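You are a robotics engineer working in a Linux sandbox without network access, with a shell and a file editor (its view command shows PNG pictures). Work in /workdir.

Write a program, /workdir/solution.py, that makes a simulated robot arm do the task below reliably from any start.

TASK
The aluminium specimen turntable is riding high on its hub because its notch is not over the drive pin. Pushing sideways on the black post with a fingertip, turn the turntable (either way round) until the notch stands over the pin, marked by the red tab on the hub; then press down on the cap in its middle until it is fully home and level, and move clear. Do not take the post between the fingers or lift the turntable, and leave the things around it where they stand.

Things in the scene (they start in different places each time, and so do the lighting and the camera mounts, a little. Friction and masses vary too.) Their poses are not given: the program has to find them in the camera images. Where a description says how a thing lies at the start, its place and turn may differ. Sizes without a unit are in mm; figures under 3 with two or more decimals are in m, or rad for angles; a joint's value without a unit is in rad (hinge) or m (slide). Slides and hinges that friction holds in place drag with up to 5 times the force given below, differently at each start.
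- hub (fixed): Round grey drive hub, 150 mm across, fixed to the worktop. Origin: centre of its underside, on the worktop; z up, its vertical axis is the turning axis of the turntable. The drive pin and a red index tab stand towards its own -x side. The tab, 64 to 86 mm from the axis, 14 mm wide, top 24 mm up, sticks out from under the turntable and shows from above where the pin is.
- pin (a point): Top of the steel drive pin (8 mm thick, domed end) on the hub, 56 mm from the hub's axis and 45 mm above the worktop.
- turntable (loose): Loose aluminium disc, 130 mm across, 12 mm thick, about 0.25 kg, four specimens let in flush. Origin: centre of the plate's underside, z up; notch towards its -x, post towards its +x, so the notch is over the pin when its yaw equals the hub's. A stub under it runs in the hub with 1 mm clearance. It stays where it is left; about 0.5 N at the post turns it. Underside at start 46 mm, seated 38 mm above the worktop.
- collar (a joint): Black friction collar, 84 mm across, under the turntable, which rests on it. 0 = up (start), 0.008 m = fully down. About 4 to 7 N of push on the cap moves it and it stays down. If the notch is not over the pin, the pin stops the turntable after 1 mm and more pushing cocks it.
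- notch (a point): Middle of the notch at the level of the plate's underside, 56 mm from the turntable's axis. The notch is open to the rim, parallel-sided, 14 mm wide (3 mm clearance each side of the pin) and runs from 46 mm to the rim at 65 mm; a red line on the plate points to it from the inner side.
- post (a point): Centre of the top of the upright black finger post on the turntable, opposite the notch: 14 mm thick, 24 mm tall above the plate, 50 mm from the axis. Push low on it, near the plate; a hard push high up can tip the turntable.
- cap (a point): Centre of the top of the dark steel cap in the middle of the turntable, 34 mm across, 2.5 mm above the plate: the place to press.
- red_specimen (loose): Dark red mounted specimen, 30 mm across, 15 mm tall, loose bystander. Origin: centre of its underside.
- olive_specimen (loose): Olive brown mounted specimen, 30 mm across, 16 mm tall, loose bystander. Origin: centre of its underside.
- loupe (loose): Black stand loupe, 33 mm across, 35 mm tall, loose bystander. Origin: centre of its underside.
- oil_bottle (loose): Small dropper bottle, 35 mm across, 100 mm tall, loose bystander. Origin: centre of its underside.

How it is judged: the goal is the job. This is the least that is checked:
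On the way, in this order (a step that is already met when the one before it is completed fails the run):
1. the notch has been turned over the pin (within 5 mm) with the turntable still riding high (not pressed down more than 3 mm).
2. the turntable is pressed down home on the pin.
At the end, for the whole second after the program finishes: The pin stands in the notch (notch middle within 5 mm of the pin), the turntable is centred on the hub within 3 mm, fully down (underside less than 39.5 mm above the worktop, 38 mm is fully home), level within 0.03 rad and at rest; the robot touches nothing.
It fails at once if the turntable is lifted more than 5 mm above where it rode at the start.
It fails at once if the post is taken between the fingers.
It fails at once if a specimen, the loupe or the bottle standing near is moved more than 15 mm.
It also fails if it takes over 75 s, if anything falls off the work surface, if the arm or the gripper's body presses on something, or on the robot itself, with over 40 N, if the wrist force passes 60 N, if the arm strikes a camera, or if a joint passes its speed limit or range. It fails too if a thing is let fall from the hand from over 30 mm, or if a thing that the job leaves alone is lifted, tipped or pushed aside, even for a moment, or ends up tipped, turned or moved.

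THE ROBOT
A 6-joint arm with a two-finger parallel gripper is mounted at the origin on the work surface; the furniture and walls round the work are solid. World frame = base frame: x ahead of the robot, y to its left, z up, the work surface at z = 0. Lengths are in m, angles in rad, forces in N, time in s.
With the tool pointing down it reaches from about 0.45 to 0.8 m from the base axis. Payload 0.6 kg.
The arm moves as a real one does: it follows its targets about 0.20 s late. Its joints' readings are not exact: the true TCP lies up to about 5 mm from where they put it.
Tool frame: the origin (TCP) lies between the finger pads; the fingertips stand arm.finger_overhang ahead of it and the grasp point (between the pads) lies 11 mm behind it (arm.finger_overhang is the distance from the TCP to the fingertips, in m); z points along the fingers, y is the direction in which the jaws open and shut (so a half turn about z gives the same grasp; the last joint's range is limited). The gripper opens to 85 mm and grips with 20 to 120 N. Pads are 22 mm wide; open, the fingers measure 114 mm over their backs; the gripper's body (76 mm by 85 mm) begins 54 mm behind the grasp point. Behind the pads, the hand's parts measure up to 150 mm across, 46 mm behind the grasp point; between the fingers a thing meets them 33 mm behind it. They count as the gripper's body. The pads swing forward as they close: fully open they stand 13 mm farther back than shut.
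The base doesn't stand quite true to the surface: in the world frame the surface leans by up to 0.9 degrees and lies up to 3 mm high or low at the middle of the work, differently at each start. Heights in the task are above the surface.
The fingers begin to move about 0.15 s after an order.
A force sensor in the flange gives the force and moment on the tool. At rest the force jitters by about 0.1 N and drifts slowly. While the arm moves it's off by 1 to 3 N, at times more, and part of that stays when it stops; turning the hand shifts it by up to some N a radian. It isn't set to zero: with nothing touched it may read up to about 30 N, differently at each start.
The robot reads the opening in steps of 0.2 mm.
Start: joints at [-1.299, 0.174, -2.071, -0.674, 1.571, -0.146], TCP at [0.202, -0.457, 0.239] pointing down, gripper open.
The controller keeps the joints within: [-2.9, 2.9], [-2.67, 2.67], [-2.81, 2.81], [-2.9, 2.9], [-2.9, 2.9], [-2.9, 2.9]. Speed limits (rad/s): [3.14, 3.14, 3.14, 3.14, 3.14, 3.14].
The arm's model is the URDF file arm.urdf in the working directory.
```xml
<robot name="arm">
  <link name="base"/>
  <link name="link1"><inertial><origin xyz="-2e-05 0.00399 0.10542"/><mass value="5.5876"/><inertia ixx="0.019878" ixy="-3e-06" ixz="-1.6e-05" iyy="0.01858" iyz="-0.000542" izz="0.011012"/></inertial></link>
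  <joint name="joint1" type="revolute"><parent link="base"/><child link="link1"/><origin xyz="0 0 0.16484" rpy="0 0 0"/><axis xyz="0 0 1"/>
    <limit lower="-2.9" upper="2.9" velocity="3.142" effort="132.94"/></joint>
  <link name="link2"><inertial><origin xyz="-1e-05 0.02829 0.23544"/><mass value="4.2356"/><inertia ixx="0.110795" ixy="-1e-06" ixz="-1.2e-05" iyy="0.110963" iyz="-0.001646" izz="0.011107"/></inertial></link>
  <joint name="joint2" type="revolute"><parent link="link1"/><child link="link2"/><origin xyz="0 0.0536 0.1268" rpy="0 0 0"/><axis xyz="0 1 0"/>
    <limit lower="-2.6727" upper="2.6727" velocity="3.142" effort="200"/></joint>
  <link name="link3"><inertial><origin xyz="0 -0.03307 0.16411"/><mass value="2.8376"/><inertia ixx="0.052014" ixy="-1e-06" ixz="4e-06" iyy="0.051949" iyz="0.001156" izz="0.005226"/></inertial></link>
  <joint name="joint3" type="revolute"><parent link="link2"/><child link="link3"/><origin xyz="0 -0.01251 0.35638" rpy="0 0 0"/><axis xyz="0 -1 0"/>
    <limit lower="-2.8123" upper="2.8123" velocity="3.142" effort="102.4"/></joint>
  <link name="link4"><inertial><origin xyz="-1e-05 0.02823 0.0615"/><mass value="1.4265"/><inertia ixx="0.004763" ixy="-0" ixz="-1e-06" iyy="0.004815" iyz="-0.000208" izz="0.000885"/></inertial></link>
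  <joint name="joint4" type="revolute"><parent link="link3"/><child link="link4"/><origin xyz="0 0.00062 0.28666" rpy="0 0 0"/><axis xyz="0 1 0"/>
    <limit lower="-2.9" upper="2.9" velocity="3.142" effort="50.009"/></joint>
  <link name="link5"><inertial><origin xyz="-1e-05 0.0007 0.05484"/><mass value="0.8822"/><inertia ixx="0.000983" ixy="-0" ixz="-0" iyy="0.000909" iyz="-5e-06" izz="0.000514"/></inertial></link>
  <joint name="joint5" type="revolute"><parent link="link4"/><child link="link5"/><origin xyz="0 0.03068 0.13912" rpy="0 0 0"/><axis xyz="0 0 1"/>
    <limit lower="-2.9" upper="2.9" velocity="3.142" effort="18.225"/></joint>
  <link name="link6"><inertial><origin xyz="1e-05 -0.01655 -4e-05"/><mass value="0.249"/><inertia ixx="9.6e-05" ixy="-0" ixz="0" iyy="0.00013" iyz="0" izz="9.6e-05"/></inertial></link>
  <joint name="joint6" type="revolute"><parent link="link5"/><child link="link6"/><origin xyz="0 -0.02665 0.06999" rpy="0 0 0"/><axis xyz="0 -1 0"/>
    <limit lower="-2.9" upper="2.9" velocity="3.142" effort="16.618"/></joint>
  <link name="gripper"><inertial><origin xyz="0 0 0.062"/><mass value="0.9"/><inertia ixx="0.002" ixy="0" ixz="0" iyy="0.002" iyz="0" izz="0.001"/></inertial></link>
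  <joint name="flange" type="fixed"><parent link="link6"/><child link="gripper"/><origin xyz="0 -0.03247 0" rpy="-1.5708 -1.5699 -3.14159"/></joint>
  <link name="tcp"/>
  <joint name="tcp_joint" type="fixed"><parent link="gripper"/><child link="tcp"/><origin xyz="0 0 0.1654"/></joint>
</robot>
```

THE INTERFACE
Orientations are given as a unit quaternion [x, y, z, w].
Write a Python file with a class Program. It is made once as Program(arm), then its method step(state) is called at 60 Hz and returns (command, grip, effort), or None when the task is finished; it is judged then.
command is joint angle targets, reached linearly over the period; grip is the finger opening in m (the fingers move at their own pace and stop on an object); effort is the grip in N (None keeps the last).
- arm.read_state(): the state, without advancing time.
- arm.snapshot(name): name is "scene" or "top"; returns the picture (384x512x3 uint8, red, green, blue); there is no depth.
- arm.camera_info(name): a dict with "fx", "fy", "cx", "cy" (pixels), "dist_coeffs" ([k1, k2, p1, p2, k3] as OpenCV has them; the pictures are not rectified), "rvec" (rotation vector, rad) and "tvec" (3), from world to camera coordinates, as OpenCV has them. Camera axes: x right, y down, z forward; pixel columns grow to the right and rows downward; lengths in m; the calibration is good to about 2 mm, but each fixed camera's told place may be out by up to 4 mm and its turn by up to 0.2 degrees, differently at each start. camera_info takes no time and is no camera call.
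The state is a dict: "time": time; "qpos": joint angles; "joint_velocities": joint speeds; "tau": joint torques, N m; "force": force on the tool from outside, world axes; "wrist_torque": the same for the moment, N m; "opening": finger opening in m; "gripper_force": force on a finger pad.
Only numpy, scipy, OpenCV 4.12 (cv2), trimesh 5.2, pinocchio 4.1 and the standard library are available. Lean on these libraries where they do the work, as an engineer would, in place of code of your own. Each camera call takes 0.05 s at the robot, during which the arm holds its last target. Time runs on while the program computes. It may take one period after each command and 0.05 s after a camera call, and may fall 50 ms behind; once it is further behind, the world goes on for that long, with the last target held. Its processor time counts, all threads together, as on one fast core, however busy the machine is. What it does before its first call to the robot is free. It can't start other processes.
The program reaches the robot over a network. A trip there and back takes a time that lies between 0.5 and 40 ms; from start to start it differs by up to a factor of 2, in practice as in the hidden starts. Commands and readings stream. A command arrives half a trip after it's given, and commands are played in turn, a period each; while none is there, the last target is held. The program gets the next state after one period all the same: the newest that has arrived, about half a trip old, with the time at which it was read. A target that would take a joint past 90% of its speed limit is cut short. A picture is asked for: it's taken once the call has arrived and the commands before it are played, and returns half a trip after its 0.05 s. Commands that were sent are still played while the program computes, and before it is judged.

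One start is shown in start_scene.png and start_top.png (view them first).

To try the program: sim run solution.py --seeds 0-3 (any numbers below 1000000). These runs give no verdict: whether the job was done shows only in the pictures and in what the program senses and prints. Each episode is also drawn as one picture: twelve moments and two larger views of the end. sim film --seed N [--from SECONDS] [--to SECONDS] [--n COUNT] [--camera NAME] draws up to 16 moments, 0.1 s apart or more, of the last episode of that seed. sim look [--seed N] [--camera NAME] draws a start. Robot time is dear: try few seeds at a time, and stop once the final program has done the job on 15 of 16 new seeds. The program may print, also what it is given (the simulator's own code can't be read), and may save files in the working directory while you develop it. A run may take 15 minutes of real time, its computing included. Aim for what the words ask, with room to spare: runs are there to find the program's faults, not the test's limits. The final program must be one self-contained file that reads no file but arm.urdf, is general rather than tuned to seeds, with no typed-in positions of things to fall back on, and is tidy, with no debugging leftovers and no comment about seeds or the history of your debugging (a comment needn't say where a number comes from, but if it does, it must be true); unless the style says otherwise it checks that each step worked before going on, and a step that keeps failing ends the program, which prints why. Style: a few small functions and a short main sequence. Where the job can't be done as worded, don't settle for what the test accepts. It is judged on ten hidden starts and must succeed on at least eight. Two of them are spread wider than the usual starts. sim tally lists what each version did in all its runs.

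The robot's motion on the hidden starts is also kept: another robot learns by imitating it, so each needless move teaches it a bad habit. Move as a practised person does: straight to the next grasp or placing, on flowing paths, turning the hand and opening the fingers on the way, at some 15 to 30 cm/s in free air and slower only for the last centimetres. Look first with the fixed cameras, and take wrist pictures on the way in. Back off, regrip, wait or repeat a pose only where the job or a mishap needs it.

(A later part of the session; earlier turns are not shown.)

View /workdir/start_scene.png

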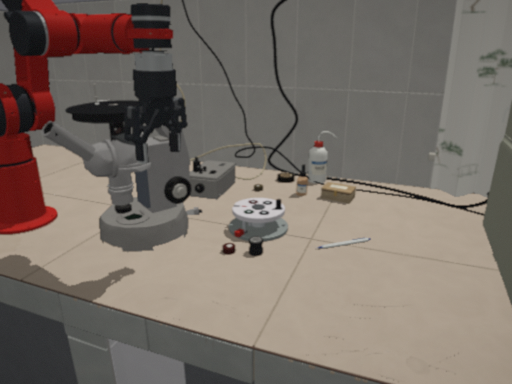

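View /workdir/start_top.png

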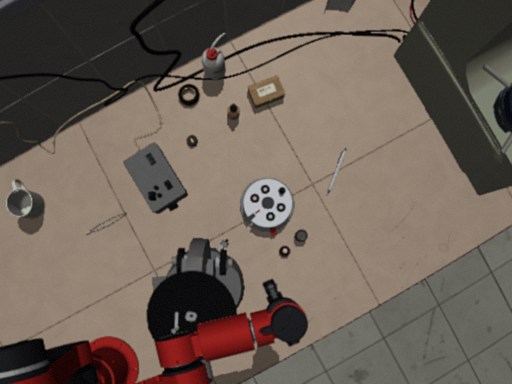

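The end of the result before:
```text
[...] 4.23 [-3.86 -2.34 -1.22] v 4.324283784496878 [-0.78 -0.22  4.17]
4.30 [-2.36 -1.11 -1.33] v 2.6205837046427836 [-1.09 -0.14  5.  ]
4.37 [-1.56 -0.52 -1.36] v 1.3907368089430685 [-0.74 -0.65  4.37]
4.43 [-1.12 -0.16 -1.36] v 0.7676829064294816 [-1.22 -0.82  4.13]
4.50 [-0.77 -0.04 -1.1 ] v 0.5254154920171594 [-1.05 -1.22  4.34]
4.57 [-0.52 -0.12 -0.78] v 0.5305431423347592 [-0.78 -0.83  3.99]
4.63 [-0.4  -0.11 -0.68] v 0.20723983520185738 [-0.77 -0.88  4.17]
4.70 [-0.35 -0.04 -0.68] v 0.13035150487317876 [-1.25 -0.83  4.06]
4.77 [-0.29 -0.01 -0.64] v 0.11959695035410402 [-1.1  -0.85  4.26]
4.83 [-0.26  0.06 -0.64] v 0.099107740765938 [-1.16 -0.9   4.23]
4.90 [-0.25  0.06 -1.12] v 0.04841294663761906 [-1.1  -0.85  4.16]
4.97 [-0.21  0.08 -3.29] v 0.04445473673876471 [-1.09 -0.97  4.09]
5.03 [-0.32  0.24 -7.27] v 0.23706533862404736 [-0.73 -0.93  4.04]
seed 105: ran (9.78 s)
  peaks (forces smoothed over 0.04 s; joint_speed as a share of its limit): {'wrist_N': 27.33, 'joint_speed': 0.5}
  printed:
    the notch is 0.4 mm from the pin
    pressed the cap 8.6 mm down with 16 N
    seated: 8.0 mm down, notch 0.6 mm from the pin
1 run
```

```bash
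cd /workdir; sim run solution.py --seeds 200-215 | grep -v -e drawn -e printed | sed 's/(forces smoothed.*limit)//' | tr '\n' ' ' | sed 's/seed /\nseed /g; s/  */ /g'; echo; rm -f pics/part_*; for s in $(seq 200 215); do sim film --seed $s --from 2.8 --to 5.3 --n 6 --camera scene >/dev/null; done; python3 - <<'E'
import cv2,glob,numpy as np
rows=[]
for s in range(200,216):
    im=cv2.imread(glob.glob('pics/part_*_%d.png'%s)[0]);h,w=im.shape[0]//2,im.shape[1]//3
    rows.append(np.hstack([cv2.resize(im[r*h+120:r*h+205,c*w+155:c*w+265],None,fx=2.6,fy=2.6,interpolation=cv2.INTER_CUBIC) for r in(0,1) for c in(0,1,2)]))
for k in(0,1): cv2.imwrite('pics/m%d.png'%k,(255*(np.vstack(rows[8*k:8*k+8])/255)**.7).astype(np.uint8))
E
```

View /workdir/pics/m0.png

View /workdir/pics/m1.png

```text

seed 200: ran (10.87 s) peaks : {'wrist_N': 26.36, 'joint_speed': 0.55} the notch is 0.2 mm from the pin pressed the cap 8.7 mm down with 16 N seated: 7.8 mm down, notch 1.1 mm from the pin 
seed 201: ran (10.23 s) peaks : {'wrist_N': 25.02, 'joint_speed': 0.45} the notch is 0.6 mm from the pin pressed the cap 8.7 mm down with 15 N seated: 7.6 mm down, notch 0.7 mm from the pin 
seed 202: ran (9.52 s) peaks : {'wrist_N': 24.39, 'joint_speed': 0.59} the notch is 1.0 mm from the pin pressed the cap 8.4 mm down with 15 N seated: 8.0 mm down, notch 0.3 mm from the pin 
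seed 203: ran (10.62 s) peaks : {'wrist_N': 25.69, 'joint_speed': 0.56} the notch is 0.9 mm from the pin pressed the cap 8.6 mm down with 16 N seated: 7.9 mm down, notch 3.4 mm from the pin 
seed 204: ran (11.39 s) peaks : {'wrist_N': 26.19, 'joint_speed': 0.57} the notch is 0.3 mm from the pin pressed the cap 8.7 mm down with 16 N seated: 8.0 mm down, notch 1.4 mm from the pin 
seed 205: ran (10.73 s) peaks : {'wrist_N': 25.95, 'joint_speed': 0.58} the notch is 0.3 mm from the pin pressed the cap 8.6 mm down with 16 N seated: 8.2 mm down, notch 1.5 mm from the pin 
seed 206: ran (9.47 s) peaks : {'wrist_N': 25.81, 'joint_speed': 0.4} the notch is 0.8 mm from the pin pressed the cap 8.7 mm down with 15 N seated: 8.4 mm down, notch 0.8 mm from the pin 
seed 207: ran (10.79 s) peaks : {'wrist_N': 26.02, 'joint_speed': 0.64} the notch is 0.2 mm from the pin pressed the cap 8.6 mm down with 15 N seated: 8.1 mm down, notch 0.3 mm from the pin 
seed 208: ran (9.88 s) peaks : {'wrist_N': 25.45, 'joint_speed': 0.6} the notch is 0.6 mm from the pin pressed the cap 8.6 mm down with 16 N seated: 8.4 mm down, notch 2.1 mm from the pin 
seed 209: ran (9.33 s) peaks : {'wrist_N': 25.33, 'joint_speed': 0.5} the notch is 0.5 mm from the pin pressed the cap 8.7 mm down with 16 N seated: 7.8 mm down, notch 0.1 mm from the pin 
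seed 210: ran (14.69 s) peaks : {'wrist_N': 23.99, 'joint_speed': 0.52} the notch is 2.2 mm from the pin the notch is 1.0 mm from the pin pressed the cap 8.6 mm down with 14 N seated: 8.1 mm down, notch 0.8 mm from the pin 
seed 211: ran (9.68 s) peaks : {'wrist_N': 25.04, 'joint_speed': 0.44} the notch is 1.3 mm from the pin pressed the cap 8.4 mm down with 15 N seated: 8.2 mm down, notch 1.0 mm from the pin 
seed 212: ran (10.03 s) peaks : {'wrist_N': 25.94, 'joint_speed': 0.59} the notch is 0.6 mm from the pin pressed the cap 8.7 mm down with 15 N seated: 7.9 mm down, notch 1.3 mm from the pin 
seed 213: ran (10.77 s) peaks : {'wrist_N': 25.81, 'joint_speed': 0.64} the notch is 0.5 mm from the pin pressed the cap 8.3 mm down with 15 N seated: 7.8 mm down, notch 0.3 mm from the pin 
seed 214: ran (10.48 s) peaks : {'wrist_N': 27.1, 'joint_speed': 0.65} the notch is 1.1 mm from the pin pressed the cap 8.5 mm down with 16 N seated: 7.6 mm down, notch 0.4 mm from the pin 
seed 215: ran (9.9 s) peaks : {'wrist_N': 28.31, 'joint_speed': 0.62} the notch is 0.3 mm from the pin pressed the cap 8.4 mm down with 17 N seated: 7.6 mm down, notch 0.5 mm from the pin 16 run
```

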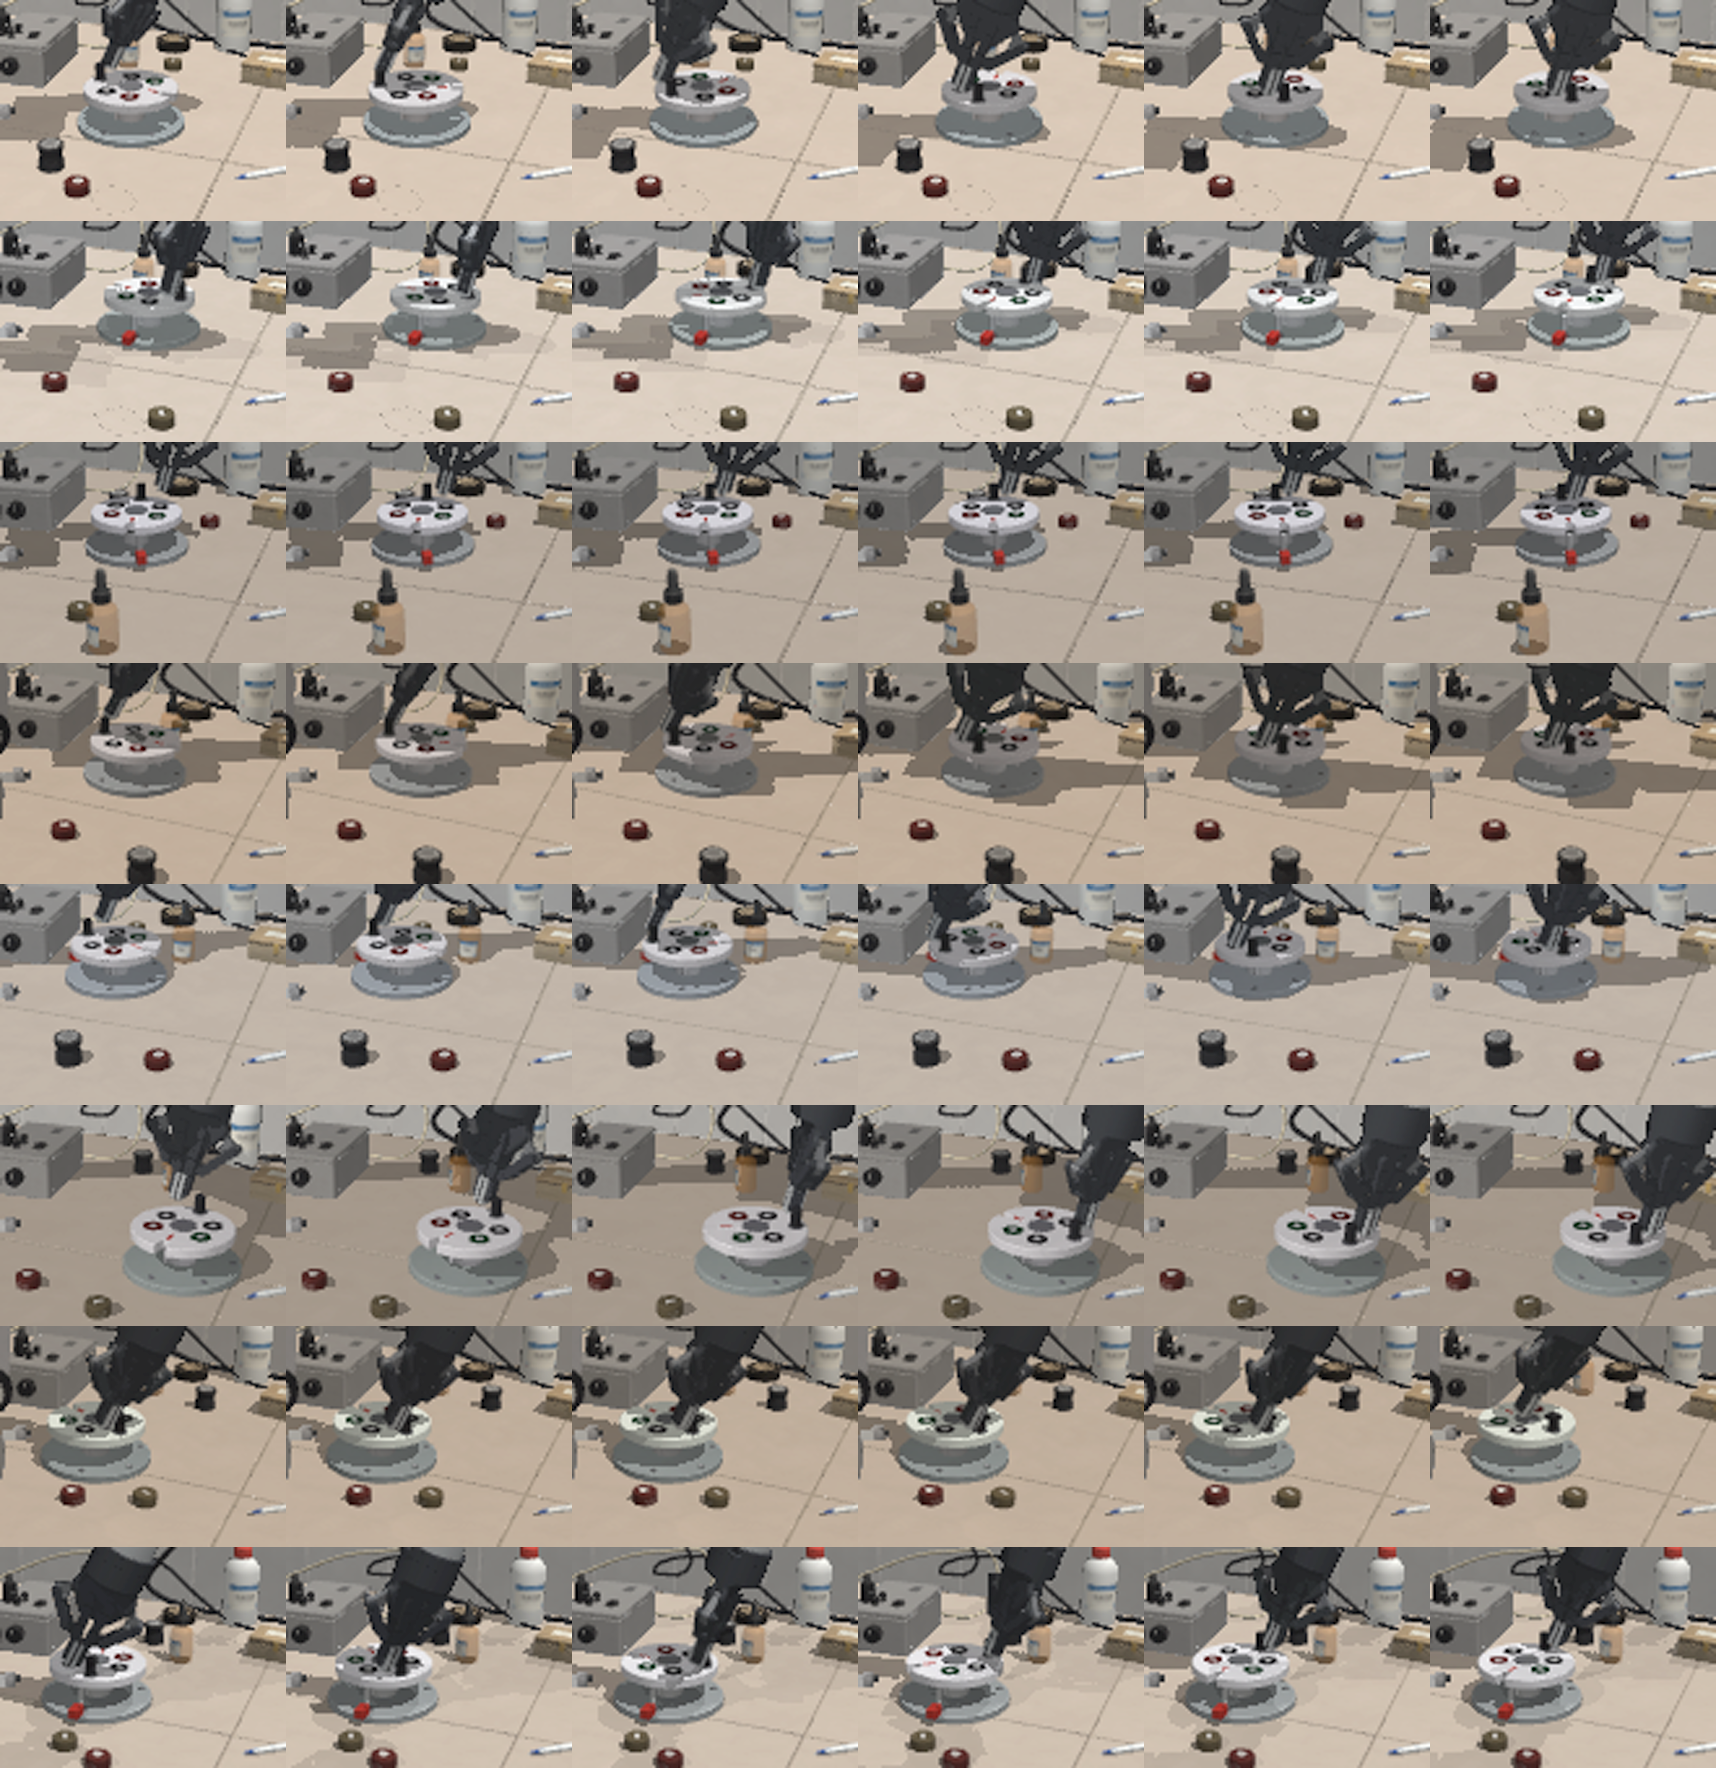

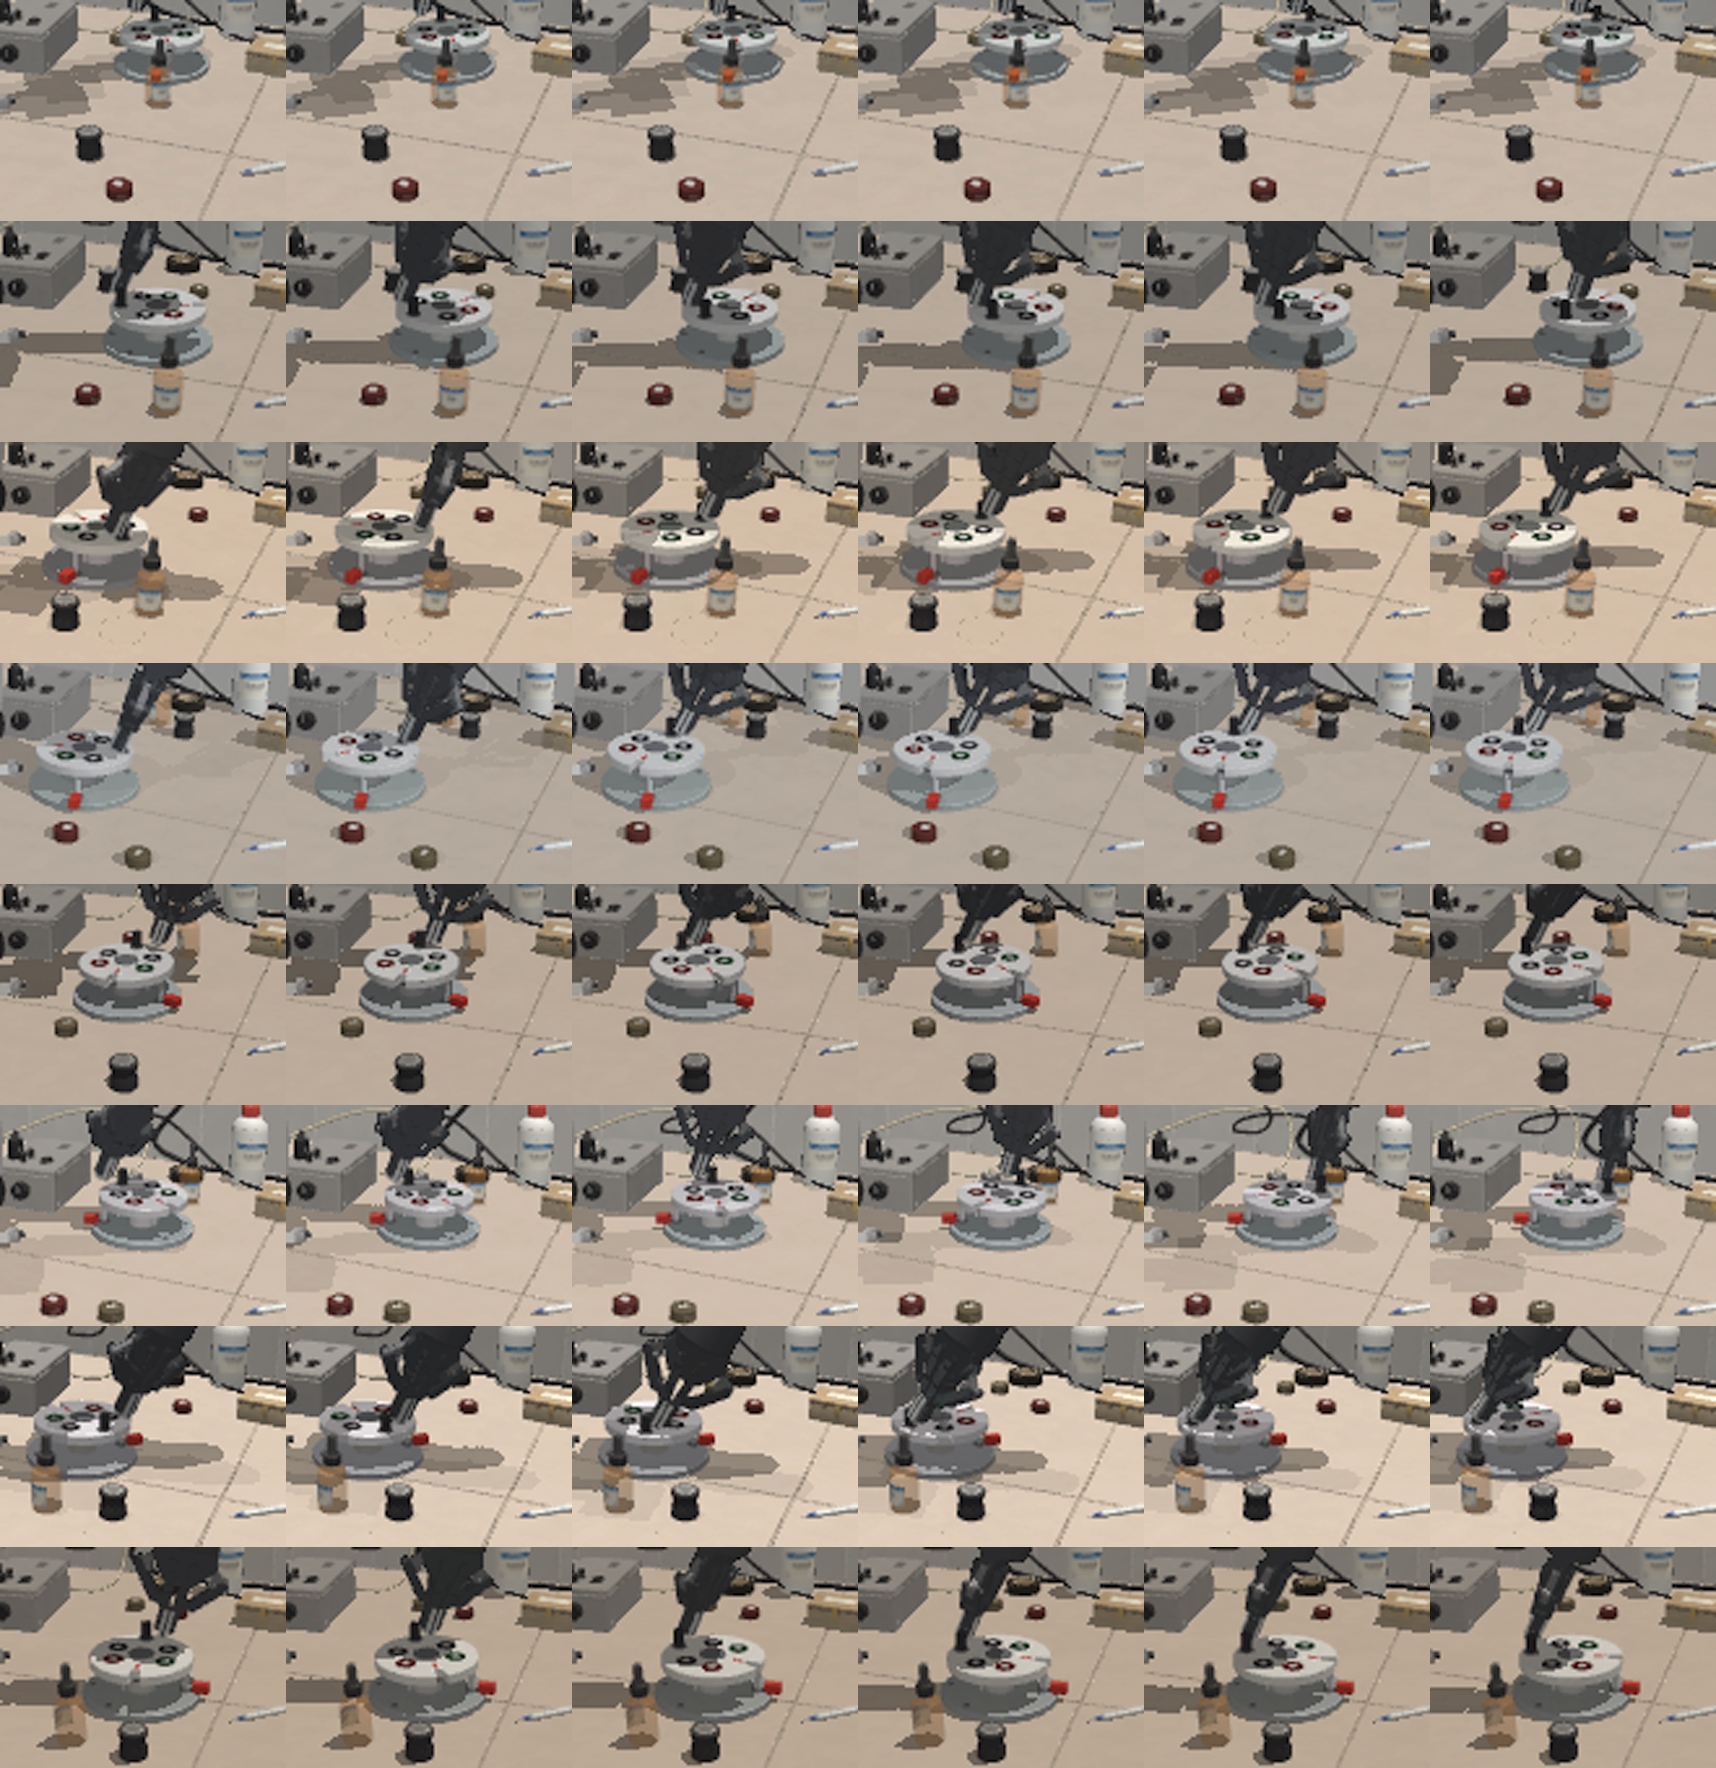

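```bash
cd /workdir; rm -f pics/part_*; sim film --seed 205 --from 3.0 --to 3.5 --n 6 --camera scene;sim film --seed 205 --from 3.6 --to 4.1 --n 6 --camera scene; sim film --seed 204 --from 4.4 --to 4.9 --n 6 --camera scene; python3 - <<'E'
import cv2,glob,numpy as np,os
rows=[]
for f,(x,y) in zip(sorted(glob.glob('pics/part_*'),key=os.path.getmtime),[(195,140),(195,140),(170,118)]):
    im=cv2.imread(f);h,w=im.shape[0]//2,im.shape[1]//3
    rows.append(np.hstack([cv2.resize(im[r*h+y:r*h+y+56,c*w+x:c*w+x+60],None,fx=5,fy=5,interpolation=cv2.INTER_CUBIC) for r in(0,1) for c in(0,1,2)]))
cv2.imwrite('pics/m0.png',(255*(np.vstack(rows)/255)**.7).astype(np.uint8))
E
```

View /workdir/pics/m0.png

```text
picture: /workdir/pics/part_0_205.png
picture: /workdir/pics/part_1_205.png
picture: /workdir/pics/part_2_204.png
```

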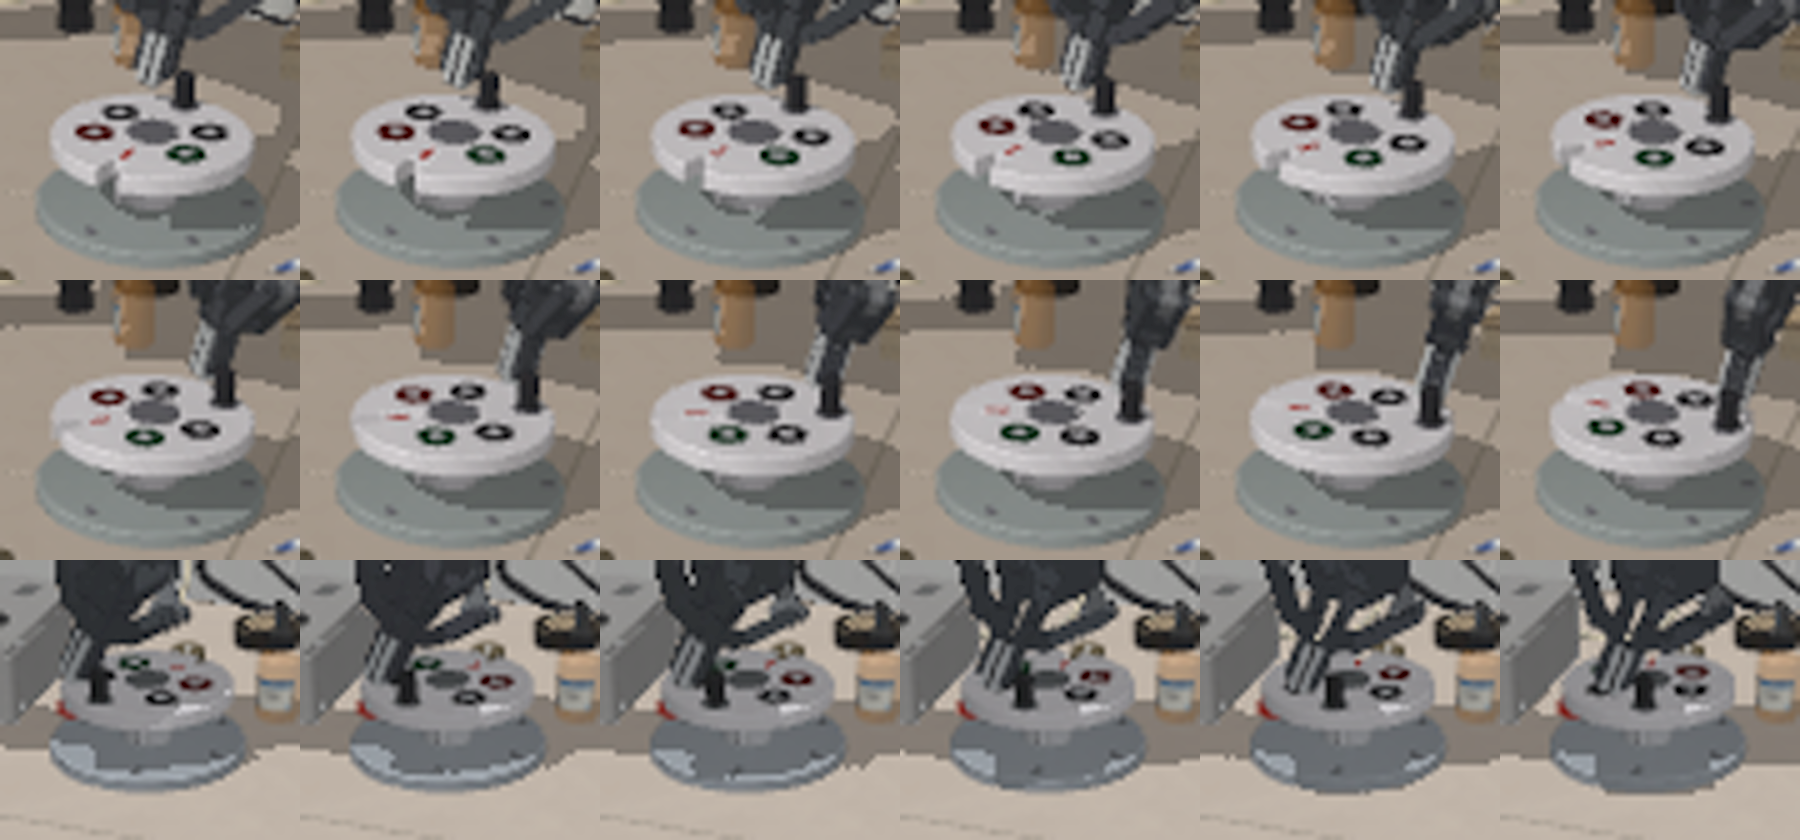

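```bash
cd /workdir; sim tally solution.py | tail -15; grep -n -i -E "seed|debug|pickle|open\(" solution.py; python3 -m pyflakes solution.py 2>&1 | head -3; wc -l solution.py
```

```text
version 1, dev/cap.py: 8 runs, on seeds 0-7; peak wrist force 0 N, highest fall 0 mm, largest shift of a thing to be left alone 0 mm
version 2, dev/exp1.py: 2 runs, on seeds 0,3; peak wrist force 9 N, highest fall 0 mm, largest shift of a thing to be left alone 0 mm
version 3, dev/exp2.py: 1 runs, on seeds 5; peak wrist force 1 N, highest fall 0 mm, largest shift of a thing to be left alone 0 mm
version 4, dev/logged.py: 4 runs, on seeds 0-3; peak wrist force 28 N, highest fall 0 mm, largest shift of a thing to be left alone 0 mm
version 5, dev/logged.py: 12 runs, on seeds 4-11,105; peak wrist force 27 N, highest fall 0 mm, largest shift of a thing to be left alone 0 mm
version 6, dev/fault.py: 2 runs, on seeds 12,14; peak wrist force 27 N, highest fall 0 mm, largest shift of a thing to be left alone 0 mm
version 7, dev/truth.py: 4 runs, on seeds 8,11,13-14; peak wrist force 2 N, highest fall 0 mm, largest shift of a thing to be left alone 0 mm
version 8, solution.py: 16 runs, on seeds 100-115; peak wrist force 28 N, highest fall 0 mm, largest shift of a thing to be left alone 0 mm
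version 9, solution.py as it stands: 17 runs, on seeds 105,200-215; peak wrist force 28 N, highest fall 0 mm, largest shift of a thing to be left alone 0 mm
616 solution.py
```

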